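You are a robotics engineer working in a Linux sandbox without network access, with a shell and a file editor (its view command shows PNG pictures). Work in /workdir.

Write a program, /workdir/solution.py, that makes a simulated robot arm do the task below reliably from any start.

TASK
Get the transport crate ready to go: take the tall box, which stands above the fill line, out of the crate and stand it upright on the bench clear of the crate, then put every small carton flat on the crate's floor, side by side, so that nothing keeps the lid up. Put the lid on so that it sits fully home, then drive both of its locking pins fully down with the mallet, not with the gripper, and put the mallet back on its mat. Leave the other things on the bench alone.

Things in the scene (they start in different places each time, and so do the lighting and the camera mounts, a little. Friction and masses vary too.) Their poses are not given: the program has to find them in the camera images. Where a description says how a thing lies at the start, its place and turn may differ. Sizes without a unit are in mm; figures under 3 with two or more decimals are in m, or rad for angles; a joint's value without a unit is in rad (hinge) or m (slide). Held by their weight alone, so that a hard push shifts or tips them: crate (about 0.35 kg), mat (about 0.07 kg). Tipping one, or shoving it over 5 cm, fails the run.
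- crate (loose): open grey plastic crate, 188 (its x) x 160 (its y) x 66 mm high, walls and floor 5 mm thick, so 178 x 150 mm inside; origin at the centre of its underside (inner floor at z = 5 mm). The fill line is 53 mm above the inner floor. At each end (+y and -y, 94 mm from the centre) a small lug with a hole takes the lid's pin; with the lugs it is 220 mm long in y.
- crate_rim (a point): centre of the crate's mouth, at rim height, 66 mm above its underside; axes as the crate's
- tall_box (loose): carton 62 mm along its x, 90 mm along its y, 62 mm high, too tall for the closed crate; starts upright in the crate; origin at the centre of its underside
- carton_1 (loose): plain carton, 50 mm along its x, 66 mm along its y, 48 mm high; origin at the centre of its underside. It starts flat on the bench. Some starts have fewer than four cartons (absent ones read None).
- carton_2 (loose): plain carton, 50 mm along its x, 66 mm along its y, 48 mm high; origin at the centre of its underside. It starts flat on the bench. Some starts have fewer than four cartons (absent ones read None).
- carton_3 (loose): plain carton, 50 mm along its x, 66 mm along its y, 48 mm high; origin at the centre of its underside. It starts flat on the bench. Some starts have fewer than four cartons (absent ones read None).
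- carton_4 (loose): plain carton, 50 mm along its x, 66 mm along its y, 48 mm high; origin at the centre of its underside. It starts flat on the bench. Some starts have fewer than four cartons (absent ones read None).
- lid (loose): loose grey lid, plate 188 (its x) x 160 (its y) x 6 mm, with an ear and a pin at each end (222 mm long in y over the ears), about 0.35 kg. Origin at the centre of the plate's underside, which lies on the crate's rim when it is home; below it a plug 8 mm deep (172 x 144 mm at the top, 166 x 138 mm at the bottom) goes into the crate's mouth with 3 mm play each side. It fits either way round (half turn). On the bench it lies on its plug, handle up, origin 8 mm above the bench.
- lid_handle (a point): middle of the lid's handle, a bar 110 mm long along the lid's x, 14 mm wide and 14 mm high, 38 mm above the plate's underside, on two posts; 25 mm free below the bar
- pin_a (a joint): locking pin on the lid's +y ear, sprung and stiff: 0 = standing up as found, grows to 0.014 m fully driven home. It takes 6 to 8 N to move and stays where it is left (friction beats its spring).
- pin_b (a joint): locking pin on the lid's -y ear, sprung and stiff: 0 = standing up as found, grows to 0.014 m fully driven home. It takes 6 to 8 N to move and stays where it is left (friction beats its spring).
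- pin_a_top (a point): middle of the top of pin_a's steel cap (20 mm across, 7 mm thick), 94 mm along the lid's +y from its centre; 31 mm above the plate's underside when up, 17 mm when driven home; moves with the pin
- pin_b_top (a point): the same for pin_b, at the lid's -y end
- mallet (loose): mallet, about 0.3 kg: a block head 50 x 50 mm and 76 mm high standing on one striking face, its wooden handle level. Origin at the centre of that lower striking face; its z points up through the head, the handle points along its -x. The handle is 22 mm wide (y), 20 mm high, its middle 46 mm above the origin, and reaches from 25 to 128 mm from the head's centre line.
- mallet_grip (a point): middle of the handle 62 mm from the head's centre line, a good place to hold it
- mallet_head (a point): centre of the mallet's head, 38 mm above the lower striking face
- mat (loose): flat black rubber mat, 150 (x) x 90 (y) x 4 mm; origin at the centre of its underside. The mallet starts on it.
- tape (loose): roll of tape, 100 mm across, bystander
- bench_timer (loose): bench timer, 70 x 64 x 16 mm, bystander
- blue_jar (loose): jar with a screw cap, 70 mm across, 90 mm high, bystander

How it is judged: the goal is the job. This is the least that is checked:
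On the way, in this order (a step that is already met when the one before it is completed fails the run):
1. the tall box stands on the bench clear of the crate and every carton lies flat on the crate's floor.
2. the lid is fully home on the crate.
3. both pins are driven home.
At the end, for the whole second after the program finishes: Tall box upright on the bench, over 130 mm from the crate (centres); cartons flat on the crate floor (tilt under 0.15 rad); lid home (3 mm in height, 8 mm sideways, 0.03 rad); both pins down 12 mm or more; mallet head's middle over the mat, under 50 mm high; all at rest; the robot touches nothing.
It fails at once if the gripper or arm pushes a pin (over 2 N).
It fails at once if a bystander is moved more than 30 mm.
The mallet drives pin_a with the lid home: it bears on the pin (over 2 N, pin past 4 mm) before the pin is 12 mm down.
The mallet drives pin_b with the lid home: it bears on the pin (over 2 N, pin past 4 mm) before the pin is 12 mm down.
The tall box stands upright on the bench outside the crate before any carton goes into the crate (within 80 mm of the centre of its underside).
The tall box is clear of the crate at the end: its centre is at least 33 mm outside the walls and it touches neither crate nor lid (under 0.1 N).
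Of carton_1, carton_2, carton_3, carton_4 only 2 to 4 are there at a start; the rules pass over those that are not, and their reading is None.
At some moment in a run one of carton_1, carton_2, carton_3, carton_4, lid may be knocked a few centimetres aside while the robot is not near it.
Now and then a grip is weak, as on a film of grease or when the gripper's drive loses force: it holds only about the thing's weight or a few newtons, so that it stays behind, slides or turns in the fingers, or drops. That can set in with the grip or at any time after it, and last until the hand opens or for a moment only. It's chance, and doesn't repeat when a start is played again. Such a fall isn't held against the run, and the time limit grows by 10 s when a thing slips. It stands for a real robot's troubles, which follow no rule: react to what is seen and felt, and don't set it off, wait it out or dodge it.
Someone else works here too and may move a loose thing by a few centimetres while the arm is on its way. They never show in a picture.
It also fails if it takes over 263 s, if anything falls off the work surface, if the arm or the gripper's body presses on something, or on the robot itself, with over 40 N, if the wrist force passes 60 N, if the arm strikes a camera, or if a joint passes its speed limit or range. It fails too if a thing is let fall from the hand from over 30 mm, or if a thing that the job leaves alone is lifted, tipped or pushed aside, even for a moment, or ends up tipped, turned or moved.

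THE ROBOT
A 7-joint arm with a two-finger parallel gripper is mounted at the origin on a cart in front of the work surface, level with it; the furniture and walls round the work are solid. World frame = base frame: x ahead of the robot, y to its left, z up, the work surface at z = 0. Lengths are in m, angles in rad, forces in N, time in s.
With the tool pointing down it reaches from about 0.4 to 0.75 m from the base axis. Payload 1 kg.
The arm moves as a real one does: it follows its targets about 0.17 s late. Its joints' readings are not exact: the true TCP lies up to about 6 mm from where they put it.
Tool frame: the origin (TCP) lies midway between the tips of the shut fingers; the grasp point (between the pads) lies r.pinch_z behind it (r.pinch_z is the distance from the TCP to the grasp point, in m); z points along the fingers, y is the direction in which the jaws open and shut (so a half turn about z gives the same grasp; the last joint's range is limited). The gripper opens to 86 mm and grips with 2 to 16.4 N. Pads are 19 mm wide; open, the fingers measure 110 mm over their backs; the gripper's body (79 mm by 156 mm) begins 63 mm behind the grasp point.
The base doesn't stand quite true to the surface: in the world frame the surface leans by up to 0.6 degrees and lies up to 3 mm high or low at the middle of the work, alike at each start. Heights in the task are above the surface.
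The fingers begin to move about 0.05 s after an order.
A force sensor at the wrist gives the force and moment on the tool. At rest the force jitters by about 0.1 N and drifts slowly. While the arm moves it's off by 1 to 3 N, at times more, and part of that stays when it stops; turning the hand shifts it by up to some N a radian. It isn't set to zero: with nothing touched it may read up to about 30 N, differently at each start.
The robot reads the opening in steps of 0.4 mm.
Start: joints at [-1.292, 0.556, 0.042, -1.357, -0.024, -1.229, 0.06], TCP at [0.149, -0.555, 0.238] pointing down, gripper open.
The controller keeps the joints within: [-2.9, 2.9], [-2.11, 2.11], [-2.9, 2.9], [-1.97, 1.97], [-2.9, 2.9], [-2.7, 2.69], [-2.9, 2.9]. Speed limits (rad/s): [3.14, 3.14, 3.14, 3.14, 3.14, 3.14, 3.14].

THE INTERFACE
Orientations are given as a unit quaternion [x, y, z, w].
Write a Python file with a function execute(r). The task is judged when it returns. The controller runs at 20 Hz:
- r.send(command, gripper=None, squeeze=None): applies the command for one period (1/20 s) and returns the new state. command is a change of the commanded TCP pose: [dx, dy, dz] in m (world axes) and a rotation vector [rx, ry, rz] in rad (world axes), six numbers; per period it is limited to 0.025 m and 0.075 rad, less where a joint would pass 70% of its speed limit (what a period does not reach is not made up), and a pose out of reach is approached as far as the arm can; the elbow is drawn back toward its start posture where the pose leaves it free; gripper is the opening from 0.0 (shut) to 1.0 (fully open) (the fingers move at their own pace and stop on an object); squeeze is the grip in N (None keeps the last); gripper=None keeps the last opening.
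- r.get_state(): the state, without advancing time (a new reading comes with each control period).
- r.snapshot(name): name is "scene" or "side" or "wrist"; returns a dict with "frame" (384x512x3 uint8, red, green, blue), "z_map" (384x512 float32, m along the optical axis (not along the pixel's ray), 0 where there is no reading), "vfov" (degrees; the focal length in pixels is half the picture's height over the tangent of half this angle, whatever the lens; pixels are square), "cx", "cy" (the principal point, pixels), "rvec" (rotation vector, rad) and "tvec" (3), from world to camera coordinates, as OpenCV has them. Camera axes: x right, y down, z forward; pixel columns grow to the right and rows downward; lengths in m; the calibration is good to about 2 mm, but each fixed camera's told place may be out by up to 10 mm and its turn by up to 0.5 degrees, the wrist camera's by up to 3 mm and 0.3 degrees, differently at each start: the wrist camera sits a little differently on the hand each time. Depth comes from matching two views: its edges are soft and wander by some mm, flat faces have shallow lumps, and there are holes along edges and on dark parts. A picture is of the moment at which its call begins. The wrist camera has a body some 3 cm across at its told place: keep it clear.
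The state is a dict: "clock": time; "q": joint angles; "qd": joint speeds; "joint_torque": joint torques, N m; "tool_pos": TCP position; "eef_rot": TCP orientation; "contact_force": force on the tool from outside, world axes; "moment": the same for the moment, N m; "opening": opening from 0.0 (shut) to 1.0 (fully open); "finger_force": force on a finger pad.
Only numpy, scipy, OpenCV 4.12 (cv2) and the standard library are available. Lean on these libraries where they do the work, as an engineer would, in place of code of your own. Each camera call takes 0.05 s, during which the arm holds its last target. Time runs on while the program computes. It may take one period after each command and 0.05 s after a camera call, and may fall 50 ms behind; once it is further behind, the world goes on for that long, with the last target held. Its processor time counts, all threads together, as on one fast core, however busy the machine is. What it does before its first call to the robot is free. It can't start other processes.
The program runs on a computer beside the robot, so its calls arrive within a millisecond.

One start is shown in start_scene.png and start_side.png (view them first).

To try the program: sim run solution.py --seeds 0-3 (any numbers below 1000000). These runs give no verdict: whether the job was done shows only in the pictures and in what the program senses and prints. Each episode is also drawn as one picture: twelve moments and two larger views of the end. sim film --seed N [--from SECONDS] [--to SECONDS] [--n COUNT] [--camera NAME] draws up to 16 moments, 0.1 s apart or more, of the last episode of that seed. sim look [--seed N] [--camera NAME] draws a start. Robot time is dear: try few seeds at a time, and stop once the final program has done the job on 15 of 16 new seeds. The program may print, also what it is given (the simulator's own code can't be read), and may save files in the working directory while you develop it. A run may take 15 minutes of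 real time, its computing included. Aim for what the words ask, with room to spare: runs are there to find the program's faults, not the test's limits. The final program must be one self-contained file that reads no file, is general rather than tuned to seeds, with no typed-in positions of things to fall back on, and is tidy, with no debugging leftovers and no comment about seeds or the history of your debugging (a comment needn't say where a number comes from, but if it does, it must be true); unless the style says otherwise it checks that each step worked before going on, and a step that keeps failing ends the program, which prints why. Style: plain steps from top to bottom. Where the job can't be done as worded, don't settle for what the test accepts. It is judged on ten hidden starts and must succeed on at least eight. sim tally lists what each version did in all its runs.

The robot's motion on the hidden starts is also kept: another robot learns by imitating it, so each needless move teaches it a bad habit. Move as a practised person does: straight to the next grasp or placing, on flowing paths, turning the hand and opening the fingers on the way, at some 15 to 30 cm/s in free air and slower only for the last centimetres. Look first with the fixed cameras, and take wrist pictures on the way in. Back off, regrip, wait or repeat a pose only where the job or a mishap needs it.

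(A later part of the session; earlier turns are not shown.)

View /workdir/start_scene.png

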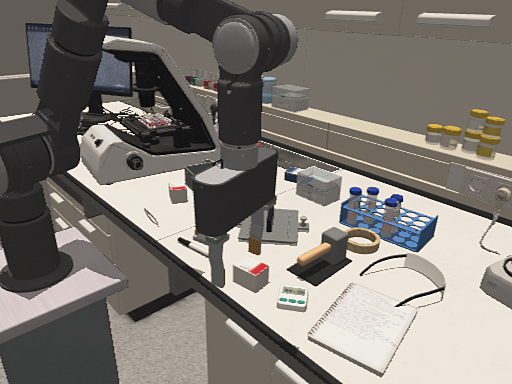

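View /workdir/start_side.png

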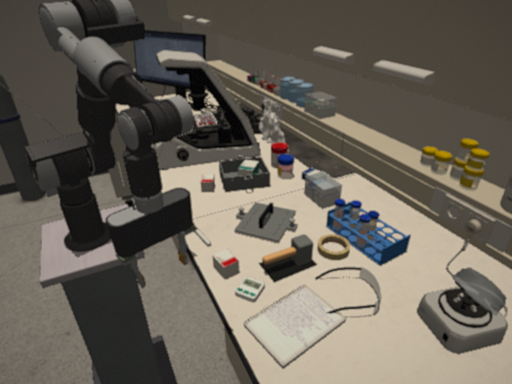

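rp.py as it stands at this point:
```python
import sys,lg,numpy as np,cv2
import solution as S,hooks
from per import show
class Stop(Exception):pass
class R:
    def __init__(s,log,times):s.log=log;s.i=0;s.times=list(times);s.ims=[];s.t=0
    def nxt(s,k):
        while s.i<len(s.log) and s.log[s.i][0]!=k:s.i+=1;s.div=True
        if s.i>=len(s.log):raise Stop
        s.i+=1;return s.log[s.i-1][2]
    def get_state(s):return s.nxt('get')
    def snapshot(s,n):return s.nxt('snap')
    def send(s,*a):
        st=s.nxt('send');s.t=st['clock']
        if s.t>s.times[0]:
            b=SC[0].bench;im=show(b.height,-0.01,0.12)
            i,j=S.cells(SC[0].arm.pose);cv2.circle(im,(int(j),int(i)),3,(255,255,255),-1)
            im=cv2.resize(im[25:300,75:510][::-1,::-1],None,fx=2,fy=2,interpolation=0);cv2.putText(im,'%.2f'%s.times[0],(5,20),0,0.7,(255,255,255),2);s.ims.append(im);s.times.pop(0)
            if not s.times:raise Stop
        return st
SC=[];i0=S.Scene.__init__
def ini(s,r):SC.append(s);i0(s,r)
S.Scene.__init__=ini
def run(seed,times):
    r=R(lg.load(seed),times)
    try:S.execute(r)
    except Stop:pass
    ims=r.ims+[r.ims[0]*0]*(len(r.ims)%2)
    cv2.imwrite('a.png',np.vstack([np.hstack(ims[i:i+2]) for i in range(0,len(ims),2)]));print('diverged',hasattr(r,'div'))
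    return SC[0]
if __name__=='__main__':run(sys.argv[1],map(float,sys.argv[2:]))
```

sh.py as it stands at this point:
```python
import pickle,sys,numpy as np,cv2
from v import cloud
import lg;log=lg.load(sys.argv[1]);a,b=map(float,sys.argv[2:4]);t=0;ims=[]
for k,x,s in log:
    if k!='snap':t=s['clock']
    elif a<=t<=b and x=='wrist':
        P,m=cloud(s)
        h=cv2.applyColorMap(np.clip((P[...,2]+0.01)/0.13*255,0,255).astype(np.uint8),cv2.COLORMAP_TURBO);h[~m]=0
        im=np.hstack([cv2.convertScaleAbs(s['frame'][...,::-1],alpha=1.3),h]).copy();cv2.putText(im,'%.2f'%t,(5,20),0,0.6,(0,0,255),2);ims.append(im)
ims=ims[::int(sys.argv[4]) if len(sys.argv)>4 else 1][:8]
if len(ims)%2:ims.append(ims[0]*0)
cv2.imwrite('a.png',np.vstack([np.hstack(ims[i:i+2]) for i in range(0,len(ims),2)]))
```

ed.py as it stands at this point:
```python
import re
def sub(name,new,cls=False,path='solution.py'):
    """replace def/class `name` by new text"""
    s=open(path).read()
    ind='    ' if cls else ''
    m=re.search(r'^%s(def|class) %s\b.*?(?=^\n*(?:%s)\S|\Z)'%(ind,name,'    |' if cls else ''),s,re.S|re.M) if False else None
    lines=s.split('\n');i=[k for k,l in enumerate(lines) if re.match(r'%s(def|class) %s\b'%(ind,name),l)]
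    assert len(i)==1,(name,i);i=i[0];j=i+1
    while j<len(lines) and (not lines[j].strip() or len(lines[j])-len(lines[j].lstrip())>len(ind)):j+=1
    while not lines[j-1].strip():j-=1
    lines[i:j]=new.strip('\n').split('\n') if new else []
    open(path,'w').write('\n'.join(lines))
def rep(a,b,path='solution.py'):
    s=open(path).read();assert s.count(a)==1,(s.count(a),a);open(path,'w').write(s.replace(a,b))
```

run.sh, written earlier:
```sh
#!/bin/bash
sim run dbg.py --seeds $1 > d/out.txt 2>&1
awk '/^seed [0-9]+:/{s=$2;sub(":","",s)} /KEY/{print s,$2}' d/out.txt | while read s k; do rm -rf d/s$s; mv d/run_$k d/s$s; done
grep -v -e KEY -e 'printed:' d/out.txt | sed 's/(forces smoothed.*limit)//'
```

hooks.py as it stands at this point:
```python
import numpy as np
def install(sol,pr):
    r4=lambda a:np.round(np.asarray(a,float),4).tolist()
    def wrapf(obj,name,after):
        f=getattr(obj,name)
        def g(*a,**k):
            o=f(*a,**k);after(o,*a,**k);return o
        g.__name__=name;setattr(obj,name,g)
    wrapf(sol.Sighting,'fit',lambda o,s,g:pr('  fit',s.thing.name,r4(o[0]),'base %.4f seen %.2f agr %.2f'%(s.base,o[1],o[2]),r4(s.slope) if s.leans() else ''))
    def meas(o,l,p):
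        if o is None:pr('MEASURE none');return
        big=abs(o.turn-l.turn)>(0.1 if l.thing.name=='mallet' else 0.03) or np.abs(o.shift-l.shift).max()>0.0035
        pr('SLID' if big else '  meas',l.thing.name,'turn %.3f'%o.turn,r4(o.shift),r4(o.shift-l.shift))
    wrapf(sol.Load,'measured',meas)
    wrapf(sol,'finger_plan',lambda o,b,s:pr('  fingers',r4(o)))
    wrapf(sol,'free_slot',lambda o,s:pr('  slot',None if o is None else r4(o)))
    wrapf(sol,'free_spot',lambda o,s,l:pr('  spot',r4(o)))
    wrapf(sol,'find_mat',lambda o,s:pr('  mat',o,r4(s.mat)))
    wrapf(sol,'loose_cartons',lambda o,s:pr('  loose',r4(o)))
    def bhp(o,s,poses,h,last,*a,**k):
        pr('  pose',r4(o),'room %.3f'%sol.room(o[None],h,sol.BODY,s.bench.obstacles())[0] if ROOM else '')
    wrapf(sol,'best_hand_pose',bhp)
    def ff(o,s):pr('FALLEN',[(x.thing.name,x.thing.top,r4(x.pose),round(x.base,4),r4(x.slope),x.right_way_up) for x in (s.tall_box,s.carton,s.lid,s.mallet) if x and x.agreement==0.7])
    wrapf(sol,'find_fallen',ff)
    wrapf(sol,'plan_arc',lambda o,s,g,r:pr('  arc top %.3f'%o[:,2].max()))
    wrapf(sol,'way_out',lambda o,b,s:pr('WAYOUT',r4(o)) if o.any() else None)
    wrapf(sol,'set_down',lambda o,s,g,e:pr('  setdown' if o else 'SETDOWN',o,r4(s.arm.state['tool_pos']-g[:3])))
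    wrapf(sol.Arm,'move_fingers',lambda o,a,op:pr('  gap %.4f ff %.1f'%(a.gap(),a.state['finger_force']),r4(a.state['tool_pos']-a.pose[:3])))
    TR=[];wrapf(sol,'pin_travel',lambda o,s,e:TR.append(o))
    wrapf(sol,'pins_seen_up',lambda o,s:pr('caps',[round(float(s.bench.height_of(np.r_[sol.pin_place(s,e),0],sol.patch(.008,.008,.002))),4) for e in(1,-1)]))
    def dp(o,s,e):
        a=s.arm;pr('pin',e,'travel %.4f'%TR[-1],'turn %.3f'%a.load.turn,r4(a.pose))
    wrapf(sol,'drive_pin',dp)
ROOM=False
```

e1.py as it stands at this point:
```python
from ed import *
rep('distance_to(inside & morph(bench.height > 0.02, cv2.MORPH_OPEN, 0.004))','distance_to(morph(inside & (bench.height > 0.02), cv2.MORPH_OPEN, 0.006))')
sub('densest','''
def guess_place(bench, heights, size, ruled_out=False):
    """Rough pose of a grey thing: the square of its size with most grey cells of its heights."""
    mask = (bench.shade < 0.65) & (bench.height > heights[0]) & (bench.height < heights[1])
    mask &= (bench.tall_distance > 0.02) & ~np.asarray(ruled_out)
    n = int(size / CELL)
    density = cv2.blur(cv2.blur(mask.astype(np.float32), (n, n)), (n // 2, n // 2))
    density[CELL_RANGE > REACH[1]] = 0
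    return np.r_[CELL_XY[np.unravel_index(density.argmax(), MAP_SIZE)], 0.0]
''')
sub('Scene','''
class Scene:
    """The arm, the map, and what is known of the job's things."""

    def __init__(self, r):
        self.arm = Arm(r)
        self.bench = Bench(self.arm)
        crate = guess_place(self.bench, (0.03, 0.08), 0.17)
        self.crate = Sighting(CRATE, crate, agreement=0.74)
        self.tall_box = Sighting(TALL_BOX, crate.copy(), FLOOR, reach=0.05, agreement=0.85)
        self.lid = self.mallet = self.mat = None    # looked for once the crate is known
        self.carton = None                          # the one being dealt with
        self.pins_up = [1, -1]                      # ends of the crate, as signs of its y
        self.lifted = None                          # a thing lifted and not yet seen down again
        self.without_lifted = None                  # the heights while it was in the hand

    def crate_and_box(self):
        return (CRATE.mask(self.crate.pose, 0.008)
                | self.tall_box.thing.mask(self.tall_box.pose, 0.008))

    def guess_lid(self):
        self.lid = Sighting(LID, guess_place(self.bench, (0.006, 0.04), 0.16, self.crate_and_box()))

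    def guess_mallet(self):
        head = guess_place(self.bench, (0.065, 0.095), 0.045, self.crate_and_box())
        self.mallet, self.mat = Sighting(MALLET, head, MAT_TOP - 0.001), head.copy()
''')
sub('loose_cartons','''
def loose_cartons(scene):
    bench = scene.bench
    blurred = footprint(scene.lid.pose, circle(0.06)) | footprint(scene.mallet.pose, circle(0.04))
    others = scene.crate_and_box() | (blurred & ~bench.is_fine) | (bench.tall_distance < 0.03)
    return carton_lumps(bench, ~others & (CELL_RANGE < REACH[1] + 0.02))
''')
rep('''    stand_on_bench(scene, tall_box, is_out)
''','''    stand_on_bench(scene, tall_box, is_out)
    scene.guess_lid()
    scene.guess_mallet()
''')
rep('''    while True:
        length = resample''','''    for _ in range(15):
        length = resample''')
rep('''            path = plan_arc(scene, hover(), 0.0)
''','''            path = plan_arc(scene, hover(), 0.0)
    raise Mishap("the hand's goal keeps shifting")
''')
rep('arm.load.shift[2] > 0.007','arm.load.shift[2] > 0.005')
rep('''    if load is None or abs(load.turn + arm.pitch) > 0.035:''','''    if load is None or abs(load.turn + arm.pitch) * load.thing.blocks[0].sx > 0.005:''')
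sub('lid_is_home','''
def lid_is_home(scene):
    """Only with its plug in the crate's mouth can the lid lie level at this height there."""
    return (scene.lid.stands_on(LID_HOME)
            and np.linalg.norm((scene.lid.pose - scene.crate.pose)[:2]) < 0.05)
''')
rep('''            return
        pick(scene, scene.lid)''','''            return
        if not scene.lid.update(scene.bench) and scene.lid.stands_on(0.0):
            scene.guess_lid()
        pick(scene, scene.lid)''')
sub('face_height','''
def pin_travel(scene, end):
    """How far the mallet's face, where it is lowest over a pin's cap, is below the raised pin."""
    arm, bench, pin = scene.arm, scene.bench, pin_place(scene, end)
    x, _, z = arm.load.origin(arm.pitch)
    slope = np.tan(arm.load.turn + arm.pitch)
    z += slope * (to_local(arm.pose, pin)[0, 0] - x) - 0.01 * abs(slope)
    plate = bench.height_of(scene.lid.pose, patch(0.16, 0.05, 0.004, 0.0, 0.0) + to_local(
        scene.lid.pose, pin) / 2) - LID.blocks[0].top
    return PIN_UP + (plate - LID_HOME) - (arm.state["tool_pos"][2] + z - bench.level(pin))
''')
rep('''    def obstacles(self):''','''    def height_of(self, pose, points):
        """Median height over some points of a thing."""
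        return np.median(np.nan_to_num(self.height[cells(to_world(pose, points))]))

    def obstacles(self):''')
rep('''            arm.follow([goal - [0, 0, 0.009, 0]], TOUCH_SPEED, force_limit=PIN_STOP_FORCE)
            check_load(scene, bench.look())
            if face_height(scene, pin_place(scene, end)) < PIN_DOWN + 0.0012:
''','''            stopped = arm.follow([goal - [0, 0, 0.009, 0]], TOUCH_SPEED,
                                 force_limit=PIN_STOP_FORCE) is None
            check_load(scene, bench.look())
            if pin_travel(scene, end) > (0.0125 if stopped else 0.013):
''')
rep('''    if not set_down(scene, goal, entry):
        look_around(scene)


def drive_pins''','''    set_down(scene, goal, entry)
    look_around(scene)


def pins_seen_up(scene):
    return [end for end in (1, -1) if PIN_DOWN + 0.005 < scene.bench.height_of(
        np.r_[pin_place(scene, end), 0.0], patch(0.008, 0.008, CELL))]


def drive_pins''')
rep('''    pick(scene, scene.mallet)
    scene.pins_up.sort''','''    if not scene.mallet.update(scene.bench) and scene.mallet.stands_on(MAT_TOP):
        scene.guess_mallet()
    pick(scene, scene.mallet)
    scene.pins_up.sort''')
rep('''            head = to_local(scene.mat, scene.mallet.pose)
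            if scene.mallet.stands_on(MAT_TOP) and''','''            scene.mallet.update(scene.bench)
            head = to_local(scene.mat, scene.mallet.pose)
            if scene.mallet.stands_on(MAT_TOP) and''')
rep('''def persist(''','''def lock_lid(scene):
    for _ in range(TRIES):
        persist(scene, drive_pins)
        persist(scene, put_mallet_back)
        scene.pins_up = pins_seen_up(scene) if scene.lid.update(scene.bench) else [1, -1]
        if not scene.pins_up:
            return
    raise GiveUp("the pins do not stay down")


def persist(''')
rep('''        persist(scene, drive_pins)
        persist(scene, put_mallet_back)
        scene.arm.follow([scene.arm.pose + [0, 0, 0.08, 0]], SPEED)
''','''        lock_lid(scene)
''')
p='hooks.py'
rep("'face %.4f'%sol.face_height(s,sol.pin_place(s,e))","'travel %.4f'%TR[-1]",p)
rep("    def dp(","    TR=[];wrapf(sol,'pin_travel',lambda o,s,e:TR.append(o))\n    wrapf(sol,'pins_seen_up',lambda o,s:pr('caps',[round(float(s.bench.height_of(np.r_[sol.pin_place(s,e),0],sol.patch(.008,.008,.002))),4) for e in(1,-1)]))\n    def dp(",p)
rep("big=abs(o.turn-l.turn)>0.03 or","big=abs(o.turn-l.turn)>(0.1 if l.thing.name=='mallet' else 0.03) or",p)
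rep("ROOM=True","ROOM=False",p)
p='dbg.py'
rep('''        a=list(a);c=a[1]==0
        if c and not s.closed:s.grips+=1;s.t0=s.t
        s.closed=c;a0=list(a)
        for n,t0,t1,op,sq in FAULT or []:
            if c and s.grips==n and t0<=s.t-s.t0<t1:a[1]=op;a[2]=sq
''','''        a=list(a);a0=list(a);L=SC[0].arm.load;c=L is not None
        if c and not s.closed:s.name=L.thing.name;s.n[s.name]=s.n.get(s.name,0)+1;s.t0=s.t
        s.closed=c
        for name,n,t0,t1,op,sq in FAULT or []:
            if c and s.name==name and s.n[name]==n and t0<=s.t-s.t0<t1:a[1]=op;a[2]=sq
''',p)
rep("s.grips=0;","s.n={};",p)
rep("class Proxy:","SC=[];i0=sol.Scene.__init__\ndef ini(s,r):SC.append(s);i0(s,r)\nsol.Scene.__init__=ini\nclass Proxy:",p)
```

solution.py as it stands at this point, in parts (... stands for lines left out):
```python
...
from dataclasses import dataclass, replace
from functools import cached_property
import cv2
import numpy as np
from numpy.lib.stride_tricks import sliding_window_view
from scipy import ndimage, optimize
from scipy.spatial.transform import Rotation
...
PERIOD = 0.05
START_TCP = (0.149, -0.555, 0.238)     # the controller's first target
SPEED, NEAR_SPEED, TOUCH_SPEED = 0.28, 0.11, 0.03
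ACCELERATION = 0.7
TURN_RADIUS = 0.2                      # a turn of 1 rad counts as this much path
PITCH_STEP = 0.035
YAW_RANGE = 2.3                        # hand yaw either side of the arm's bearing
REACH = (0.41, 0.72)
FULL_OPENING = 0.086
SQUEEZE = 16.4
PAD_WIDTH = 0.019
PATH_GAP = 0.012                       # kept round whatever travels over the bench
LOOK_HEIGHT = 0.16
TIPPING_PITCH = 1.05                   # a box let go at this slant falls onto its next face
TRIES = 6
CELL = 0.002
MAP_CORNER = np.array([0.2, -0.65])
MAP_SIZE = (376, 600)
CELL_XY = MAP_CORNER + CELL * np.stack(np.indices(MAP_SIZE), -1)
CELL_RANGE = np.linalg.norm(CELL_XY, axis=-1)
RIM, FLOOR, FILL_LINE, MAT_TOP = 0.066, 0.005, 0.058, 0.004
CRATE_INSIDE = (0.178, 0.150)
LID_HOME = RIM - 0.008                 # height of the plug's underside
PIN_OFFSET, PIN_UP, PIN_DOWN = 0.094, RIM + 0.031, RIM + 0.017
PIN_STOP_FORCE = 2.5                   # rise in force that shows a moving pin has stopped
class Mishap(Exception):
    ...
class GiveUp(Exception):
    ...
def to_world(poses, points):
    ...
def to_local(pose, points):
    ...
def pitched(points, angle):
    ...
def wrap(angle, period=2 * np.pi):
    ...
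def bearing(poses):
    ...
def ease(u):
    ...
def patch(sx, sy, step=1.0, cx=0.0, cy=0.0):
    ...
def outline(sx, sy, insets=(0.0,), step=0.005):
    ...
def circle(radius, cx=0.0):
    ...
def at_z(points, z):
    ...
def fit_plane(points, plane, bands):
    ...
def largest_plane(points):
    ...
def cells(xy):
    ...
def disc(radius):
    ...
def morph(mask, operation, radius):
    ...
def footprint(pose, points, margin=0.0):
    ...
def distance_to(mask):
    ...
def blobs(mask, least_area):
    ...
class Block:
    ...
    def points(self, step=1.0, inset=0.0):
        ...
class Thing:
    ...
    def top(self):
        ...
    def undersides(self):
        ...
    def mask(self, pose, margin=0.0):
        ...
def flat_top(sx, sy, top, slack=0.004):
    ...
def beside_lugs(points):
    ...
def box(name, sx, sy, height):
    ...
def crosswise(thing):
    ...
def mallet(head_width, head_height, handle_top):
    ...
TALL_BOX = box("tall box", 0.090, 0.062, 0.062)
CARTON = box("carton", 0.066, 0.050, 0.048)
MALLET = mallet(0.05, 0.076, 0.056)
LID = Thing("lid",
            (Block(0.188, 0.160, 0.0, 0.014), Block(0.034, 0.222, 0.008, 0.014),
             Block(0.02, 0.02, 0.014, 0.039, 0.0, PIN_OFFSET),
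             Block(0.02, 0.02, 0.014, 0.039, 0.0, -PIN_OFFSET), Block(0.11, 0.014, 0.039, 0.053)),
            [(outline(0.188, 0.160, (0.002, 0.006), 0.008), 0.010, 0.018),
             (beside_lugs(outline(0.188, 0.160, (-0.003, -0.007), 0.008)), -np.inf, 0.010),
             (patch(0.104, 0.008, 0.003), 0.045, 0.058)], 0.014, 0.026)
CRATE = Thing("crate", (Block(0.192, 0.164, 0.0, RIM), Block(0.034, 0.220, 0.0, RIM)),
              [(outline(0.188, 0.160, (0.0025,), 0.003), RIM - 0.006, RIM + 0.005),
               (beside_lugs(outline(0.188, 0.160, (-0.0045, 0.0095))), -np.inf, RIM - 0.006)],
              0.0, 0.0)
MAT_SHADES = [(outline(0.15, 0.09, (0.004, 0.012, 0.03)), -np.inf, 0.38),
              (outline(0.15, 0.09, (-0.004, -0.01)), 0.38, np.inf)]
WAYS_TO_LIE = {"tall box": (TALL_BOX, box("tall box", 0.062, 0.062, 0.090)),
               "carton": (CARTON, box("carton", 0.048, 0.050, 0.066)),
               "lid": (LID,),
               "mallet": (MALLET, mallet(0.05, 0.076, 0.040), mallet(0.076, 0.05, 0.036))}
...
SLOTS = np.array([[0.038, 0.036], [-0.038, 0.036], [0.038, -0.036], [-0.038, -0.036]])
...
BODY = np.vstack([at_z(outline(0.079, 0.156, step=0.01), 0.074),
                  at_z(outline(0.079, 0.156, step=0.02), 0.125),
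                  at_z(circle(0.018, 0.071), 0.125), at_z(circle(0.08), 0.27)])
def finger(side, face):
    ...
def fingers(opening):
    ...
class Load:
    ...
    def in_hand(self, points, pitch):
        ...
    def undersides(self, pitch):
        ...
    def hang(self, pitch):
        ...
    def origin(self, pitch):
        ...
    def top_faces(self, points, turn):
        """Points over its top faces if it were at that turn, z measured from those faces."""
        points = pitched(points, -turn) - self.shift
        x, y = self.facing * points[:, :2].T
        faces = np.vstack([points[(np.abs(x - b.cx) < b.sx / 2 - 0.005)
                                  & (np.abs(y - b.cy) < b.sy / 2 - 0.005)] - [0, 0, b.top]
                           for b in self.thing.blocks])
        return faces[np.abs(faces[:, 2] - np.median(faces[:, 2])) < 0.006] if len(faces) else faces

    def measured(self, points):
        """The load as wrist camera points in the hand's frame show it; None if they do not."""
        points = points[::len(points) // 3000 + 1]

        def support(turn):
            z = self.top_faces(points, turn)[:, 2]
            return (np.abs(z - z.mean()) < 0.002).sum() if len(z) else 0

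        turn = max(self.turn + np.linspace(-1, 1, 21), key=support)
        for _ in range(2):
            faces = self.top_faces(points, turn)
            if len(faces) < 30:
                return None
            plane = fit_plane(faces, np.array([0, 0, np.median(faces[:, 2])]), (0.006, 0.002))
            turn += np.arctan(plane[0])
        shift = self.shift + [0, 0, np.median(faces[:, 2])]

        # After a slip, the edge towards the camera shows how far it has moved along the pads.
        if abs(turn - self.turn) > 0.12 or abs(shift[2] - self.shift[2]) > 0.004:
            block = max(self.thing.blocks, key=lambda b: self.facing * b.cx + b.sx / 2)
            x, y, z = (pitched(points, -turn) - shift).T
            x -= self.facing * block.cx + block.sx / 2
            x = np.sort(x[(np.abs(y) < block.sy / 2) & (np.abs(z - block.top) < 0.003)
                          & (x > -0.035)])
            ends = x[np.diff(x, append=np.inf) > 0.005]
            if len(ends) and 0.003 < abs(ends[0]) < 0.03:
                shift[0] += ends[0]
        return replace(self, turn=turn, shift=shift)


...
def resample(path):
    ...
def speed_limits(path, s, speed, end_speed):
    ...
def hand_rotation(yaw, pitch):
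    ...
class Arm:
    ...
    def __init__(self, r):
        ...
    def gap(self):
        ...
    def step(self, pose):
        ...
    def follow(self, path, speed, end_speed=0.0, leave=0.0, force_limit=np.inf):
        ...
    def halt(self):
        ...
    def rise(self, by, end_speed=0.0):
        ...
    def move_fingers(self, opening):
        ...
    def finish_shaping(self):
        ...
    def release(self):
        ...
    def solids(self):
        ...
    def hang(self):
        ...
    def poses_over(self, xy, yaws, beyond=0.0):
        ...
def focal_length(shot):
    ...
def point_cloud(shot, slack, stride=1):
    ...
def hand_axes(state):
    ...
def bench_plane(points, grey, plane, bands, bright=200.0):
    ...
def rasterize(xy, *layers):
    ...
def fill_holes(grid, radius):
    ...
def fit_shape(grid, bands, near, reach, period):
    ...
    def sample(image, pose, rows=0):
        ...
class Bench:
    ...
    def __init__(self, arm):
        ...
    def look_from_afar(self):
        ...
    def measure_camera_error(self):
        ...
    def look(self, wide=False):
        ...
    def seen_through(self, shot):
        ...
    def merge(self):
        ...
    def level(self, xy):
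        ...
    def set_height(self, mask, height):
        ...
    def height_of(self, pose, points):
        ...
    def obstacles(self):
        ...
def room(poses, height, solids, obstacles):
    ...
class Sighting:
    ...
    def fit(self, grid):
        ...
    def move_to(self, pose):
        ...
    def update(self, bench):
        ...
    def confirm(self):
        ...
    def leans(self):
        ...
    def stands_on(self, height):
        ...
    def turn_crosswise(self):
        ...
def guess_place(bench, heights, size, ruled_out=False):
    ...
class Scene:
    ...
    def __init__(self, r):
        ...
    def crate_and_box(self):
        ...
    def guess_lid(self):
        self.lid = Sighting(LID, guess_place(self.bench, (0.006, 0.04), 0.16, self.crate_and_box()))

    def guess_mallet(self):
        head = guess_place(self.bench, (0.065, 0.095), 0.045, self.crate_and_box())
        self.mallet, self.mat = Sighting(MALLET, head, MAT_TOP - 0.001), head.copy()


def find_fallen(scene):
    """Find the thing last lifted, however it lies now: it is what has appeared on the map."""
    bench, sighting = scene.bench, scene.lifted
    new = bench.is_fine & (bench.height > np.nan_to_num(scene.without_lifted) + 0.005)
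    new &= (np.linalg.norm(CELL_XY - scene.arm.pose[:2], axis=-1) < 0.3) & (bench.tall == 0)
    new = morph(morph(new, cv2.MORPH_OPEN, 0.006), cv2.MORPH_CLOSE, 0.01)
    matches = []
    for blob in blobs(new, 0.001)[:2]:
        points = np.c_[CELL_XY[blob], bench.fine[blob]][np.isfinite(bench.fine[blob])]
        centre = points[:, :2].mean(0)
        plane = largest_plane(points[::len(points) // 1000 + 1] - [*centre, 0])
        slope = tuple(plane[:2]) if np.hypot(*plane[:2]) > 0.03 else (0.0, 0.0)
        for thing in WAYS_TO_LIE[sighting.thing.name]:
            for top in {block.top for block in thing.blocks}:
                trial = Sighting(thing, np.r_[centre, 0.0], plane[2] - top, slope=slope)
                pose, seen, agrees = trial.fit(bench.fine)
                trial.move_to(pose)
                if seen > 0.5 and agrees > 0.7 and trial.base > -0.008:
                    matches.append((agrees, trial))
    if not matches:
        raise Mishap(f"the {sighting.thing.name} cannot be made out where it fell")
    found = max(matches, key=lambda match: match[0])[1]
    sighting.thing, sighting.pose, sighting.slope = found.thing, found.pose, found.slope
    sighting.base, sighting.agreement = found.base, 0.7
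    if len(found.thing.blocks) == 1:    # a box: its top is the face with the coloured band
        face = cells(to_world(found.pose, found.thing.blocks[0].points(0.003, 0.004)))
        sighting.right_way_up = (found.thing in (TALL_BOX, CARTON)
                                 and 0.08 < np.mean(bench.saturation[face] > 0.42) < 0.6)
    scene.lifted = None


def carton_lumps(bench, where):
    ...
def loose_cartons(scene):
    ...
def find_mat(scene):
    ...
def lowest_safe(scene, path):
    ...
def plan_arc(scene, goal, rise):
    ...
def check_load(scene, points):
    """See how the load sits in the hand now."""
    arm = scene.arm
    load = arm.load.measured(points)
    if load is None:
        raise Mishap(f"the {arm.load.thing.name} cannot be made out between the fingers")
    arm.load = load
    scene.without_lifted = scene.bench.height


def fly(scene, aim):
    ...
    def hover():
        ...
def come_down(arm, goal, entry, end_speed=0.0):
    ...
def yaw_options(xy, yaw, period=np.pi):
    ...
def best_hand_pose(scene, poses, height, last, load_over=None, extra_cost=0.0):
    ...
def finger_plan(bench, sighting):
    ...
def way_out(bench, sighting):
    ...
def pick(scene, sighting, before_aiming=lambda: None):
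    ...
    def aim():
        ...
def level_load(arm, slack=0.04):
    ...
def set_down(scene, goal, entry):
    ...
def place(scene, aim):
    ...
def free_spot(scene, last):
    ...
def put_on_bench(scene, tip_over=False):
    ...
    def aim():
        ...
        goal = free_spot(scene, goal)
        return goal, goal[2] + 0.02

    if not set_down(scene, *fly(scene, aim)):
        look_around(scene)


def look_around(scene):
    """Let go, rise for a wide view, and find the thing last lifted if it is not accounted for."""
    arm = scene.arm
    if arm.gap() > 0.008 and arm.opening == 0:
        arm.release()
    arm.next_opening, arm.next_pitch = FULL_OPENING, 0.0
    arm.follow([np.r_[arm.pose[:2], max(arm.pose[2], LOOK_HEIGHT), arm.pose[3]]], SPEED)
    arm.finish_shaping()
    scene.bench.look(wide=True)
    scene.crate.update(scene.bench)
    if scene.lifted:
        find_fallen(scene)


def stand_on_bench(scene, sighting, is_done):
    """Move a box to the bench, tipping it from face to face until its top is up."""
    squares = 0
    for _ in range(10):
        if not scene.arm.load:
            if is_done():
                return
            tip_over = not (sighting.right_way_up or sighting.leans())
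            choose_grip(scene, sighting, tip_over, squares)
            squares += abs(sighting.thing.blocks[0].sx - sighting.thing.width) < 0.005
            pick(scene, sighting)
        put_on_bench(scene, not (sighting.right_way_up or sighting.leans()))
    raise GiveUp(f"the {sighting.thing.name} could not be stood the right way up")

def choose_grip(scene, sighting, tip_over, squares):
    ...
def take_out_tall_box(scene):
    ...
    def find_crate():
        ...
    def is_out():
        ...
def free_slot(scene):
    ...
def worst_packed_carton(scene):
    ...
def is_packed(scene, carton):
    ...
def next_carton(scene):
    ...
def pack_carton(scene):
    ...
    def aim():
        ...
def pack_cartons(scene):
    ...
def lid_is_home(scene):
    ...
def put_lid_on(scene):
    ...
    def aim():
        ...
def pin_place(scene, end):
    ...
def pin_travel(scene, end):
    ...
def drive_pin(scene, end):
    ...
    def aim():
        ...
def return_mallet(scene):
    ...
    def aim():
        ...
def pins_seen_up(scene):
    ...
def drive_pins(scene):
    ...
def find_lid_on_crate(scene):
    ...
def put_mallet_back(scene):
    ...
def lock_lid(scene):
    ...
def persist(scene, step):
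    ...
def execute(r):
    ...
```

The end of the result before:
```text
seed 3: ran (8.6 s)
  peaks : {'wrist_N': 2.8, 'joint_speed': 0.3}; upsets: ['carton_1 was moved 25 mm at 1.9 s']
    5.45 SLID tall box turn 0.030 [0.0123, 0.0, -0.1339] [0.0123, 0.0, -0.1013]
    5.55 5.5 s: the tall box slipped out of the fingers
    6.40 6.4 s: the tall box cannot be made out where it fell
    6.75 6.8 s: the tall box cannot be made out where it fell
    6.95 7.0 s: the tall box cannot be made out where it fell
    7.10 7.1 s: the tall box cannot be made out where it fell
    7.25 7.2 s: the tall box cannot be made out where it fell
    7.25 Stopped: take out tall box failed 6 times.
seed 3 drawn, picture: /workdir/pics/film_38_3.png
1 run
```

```bash
cd /workdir; python3 rp.py 3 5.4 5.5 6.38 7.1; cp a.png b.png; python3 sh.py 3 5 7; tail -12 d/s3/log.txt
```

View /workdir/a.png

```text
5.5 s: the tall box slipped out of the fingers
6.4 s: the tall box cannot be made out where it fell
6.8 s: the tall box cannot be made out where it fell
7.0 s: the tall box cannot be made out where it fell
7.1 s: the tall box cannot be made out where it fell
diverged False
6.00   gap 0.0346 ff 0.0 [-0.0006, -0.0001, 0.0018]
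6.40   fit crate [0.6017, -0.26, 0.0357] base 0.0000 seen 0.99 agr 0.94 
6.40 6.4 s: the tall box cannot be made out where it fell
6.75   fit crate [0.6017, -0.2597, 0.0333] base 0.0000 seen 0.99 agr 0.95 
6.75 6.8 s: the tall box cannot be made out where it fell
6.95   fit crate [0.6016, -0.2597, 0.0332] base 0.0000 seen 0.99 agr 0.95 
6.95 7.0 s: the tall box cannot be made out where it fell
7.10   fit crate [0.6017, -0.2597, 0.0331] base 0.0000 seen 0.99 agr 0.94 
7.10 7.1 s: the tall box cannot be made out where it fell
7.25   fit crate [0.6017, -0.2598, 0.0345] base 0.0000 seen 0.99 agr 0.94 
7.25 7.2 s: the tall box cannot be made out where it fell
7.25 Stopped: take out tall box failed 6 times.
```

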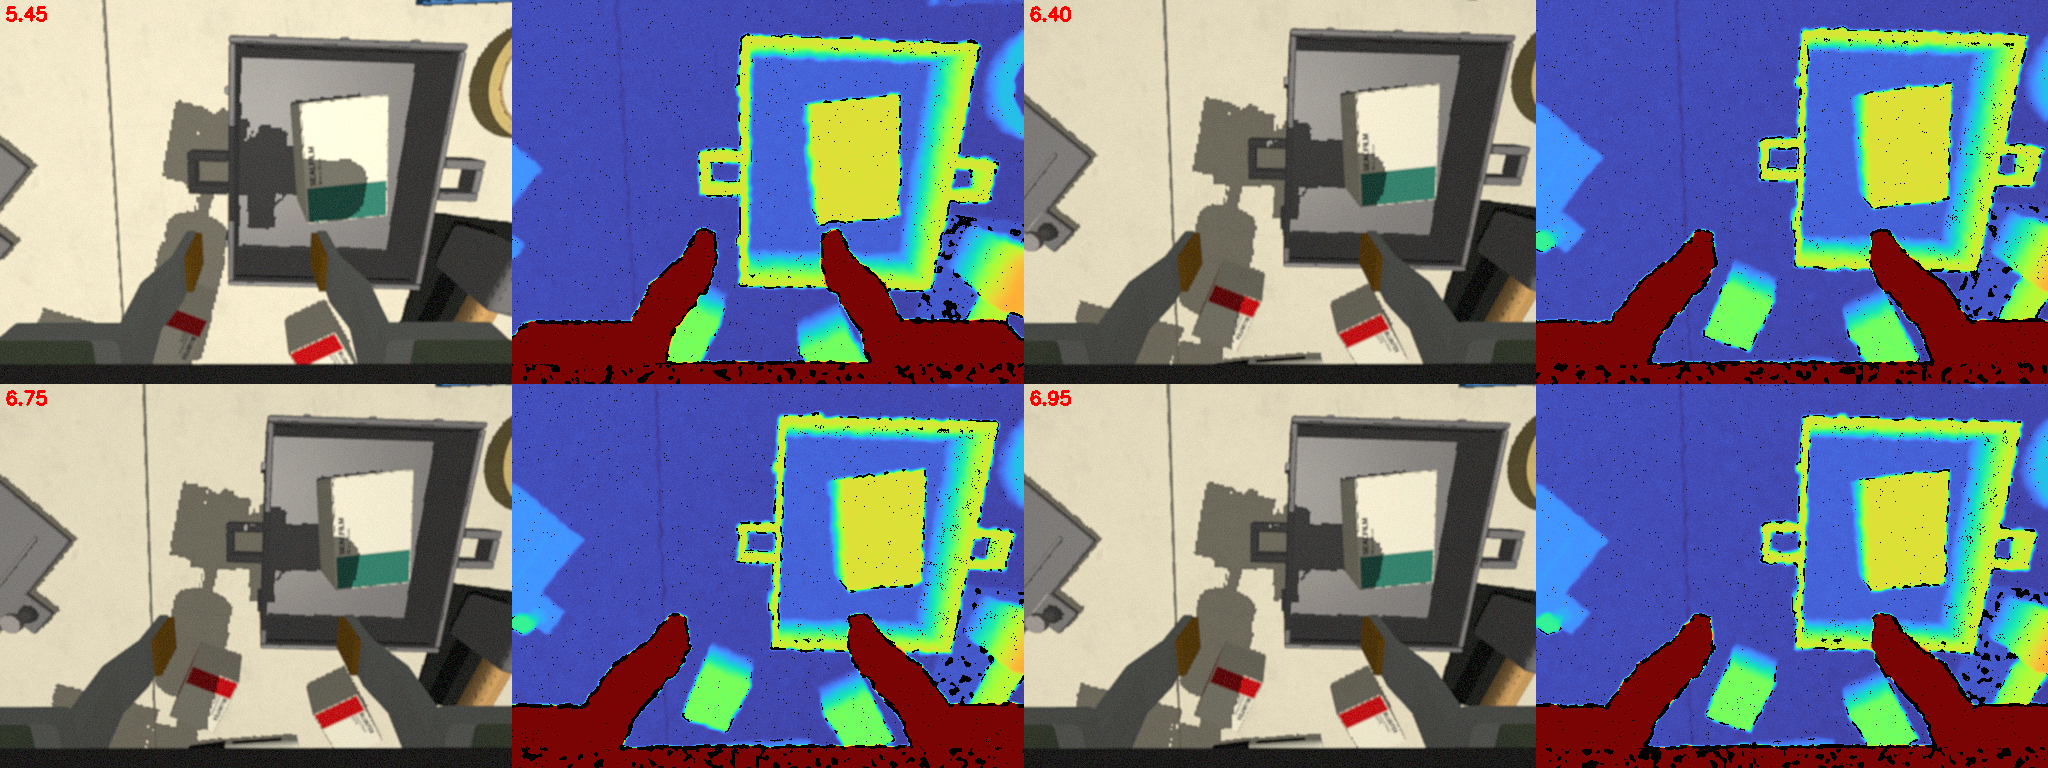

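```bash
cd /workdir; cat > e1.py <<'E'
from ed import *
rep('''        points = points[::len(points) // 3000 + 1]
''','''        points = points[::len(points) // 3000 + 1]
''')
rep('''                           for b in self.thing.blocks])
''','''                           for b in self.thing.blocks])
        faces = faces[np.abs(faces[:, 2] + self.shift[2] + self.thing.grip_height) < 0.033]
''')
rep('''    arm.load = load
    scene.without_lifted = scene.bench.height
''','''    if np.abs(load.shift - arm.load.shift).max() < 0.003 and abs(load.turn - arm.load.turn) < 0.1:
        scene.without_lifted = scene.bench.height
    arm.load = load
''')
sub('find_fallen','''
def newcomers(scene):
    """Masks of what has appeared on the map since the thing last lifted was in the hand."""
    bench = scene.bench
    new = bench.is_fine & (bench.height > np.nan_to_num(scene.without_lifted) + 0.005)
    new &= (np.linalg.norm(CELL_XY - scene.arm.pose[:2], axis=-1) < 0.3) & (bench.tall == 0)
    return blobs(morph(morph(new, cv2.MORPH_OPEN, 0.006), cv2.MORPH_CLOSE, 0.01), 0.001)[:3]


def find_fallen(scene, least_seen):
    """Find the thing last lifted among the newcomers, however it lies. True if it was found."""
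    bench, sighting = scene.bench, scene.lifted
    matches = []
    for blob in newcomers(scene):
        points = np.c_[CELL_XY[blob], bench.fine[blob]][np.isfinite(bench.fine[blob])]
        centre = points[:, :2].mean(0)
        plane = largest_plane(points[::len(points) // 1000 + 1] - [*centre, 0])
        slope = tuple(plane[:2]) if np.hypot(*plane[:2]) > 0.03 else (0.0, 0.0)
        for thing in WAYS_TO_LIE[sighting.thing.name]:
            for top in {block.top for block in thing.blocks}:
                trial = Sighting(thing, np.r_[centre, 0.0], plane[2] - top, slope=slope,
                                 reach=min(0.08, thing.blocks[0].sx * 0.6))
                pose, seen, agrees = trial.fit(bench.fine)
                trial.move_to(pose)
                if agrees > 0.7 and trial.base > -0.004 - 0.03 * np.hypot(*slope):
                    matches.append((agrees * min(seen, 0.9) * min(blob.sum(), 700), seen, trial))
    _, seen, found = max(matches, key=lambda match: match[0], default=(0, 0, None))
    if seen < least_seen:
        return False
    sighting.thing, sighting.pose, sighting.slope = found.thing, found.pose, found.slope
    sighting.base, sighting.reach, sighting.agreement = found.base, 0.04, 0.7
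    if len(found.thing.blocks) == 1:    # a box: its top is the face with the coloured band
        face = cells(to_world(found.pose, found.thing.blocks[0].points(0.003, 0.004)))
        sighting.right_way_up = (found.thing in (TALL_BOX, CARTON)
                                 and 0.08 < np.mean(bench.saturation[face] > 0.42) < 0.6)
    scene.lifted = None
    return True
''')
sub('look_around','''
def look_around(scene):
    """Let go, rise for a wide view, and find the thing last lifted if it is not accounted for."""
    arm, bench = scene.arm, scene.bench
    if arm.opening == 0 and arm.gap() > 0.008 and arm.state["finger_force"] > 0.5:
        arm.release()
    arm.next_opening, arm.next_pitch = FULL_OPENING, 0.0
    view = np.r_[arm.pose[:2], LOOK_HEIGHT, arm.pose[3]]
    for least_seen in (0.85, 0.7, 0.6, 0.5):
        arm.follow([view], SPEED)
        arm.finish_shaping()
        bench.look(wide=True)
        scene.crate.update(bench)
        if not scene.lifted or find_fallen(scene, least_seen):
            return
        # Go and look at the likeliest place from straight above, as nearly as there is room.
        places = [CELL_XY[blob].mean(0) for blob in newcomers(scene)] + [scene.lifted.pose[:2]]
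        line = cells(np.linspace(places[0], arm.pose[:2], 30))
        roomy = (bench.tall_distance[line] > 0.1) & (np.abs(CELL_RANGE[line] - np.mean(REACH))
                                                     < np.ptp(REACH) / 2)
        view[:2] = CELL_XY[line][roomy.argmax() if roomy.any() else -1]
    raise GiveUp(f"the {scene.lifted.thing.name} cannot be made out where it fell")
''')
rep('''    find_fallen(scene)
    persist''','''    look_around(scene)
    persist''')
rep("def ff(o,s):pr('FALLEN',","def ff(o,s,l):pr('FALLEN',o,",'hooks.py')
rep("round(x.base,4)","round(float(x.base),4)",'hooks.py')
E
python3 e1.py; ./run.sh 3
```

```text
seed 3: ran (48.75 s)
  peaks : {'wrist_N': 15.1, 'joint_speed': 0.64}; upsets: ['carton_1 was moved 25 mm at 1.9 s', 'lid knocked at 32.2 s']
    5.45 MEASURE none
    5.45 5.5 s: the tall box cannot be made out between the fingers
    5.55 5.5 s: the tall box slipped out of the fingers
    6.05 FALLEN True [('tall box', 0.062, [0.6132, -0.2645, 0.1712], 0.0056, [0.0, 0.0], np.True_)]
    15.10 15.1 s: the carton slipped out of the fingers
    15.80 FALLEN False [('tall box', 0.062, [0.5603, -0.074, 0.1727], 0.0, [0.0, 0.0], np.True_)]
    16.85 FALLEN True [('tall box', 0.062, [0.5603, -0.074, 0.1727], 0.0, [0.0, 0.0], np.True_), ('carton', 0.066, [0.4776, -0.1483, -0.9428], 0.0003, [0.0, 0.0], False)]
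    26.95 SLID carton turn -1.047 [-0.0096, 0.0, -0.0553] [-0.0096, 0.0, -0.0184]
    26.95 SETDOWN False [0.0007, -0.0009, -0.0002]
    28.95 FALLEN True [('tall box', 0.062, [0.5603, -0.074, 0.1727], 0.0, [0.0, 0.0], np.True_), ('carton', 0.048, [0.3956, -0.1068, 1.1471], 0.0026, [0.0, 0.0], np.False_)]
    35.00 SLID carton turn -0.985 [-0.0222, 0.0, -0.028] [-0.0222, 0.0, -0.0091]
    38.40 SLID carton turn 0.053 [0.0, 0.0, -0.0181] [0.0, 0.0, -0.0001]
    41.15 41.1 s: the carton came down on something
    42.80 42.8 s: the carton came down on something
    44.40 44.4 s: the carton came down on something
    45.90 45.9 s: the carton came down on something
    47.40 47.4 s: the carton came down on something
    47.40 Stopped: pack carton failed 6 times.
seed 3 drawn, picture: /workdir/pics/film_39_3.png
1 run
```

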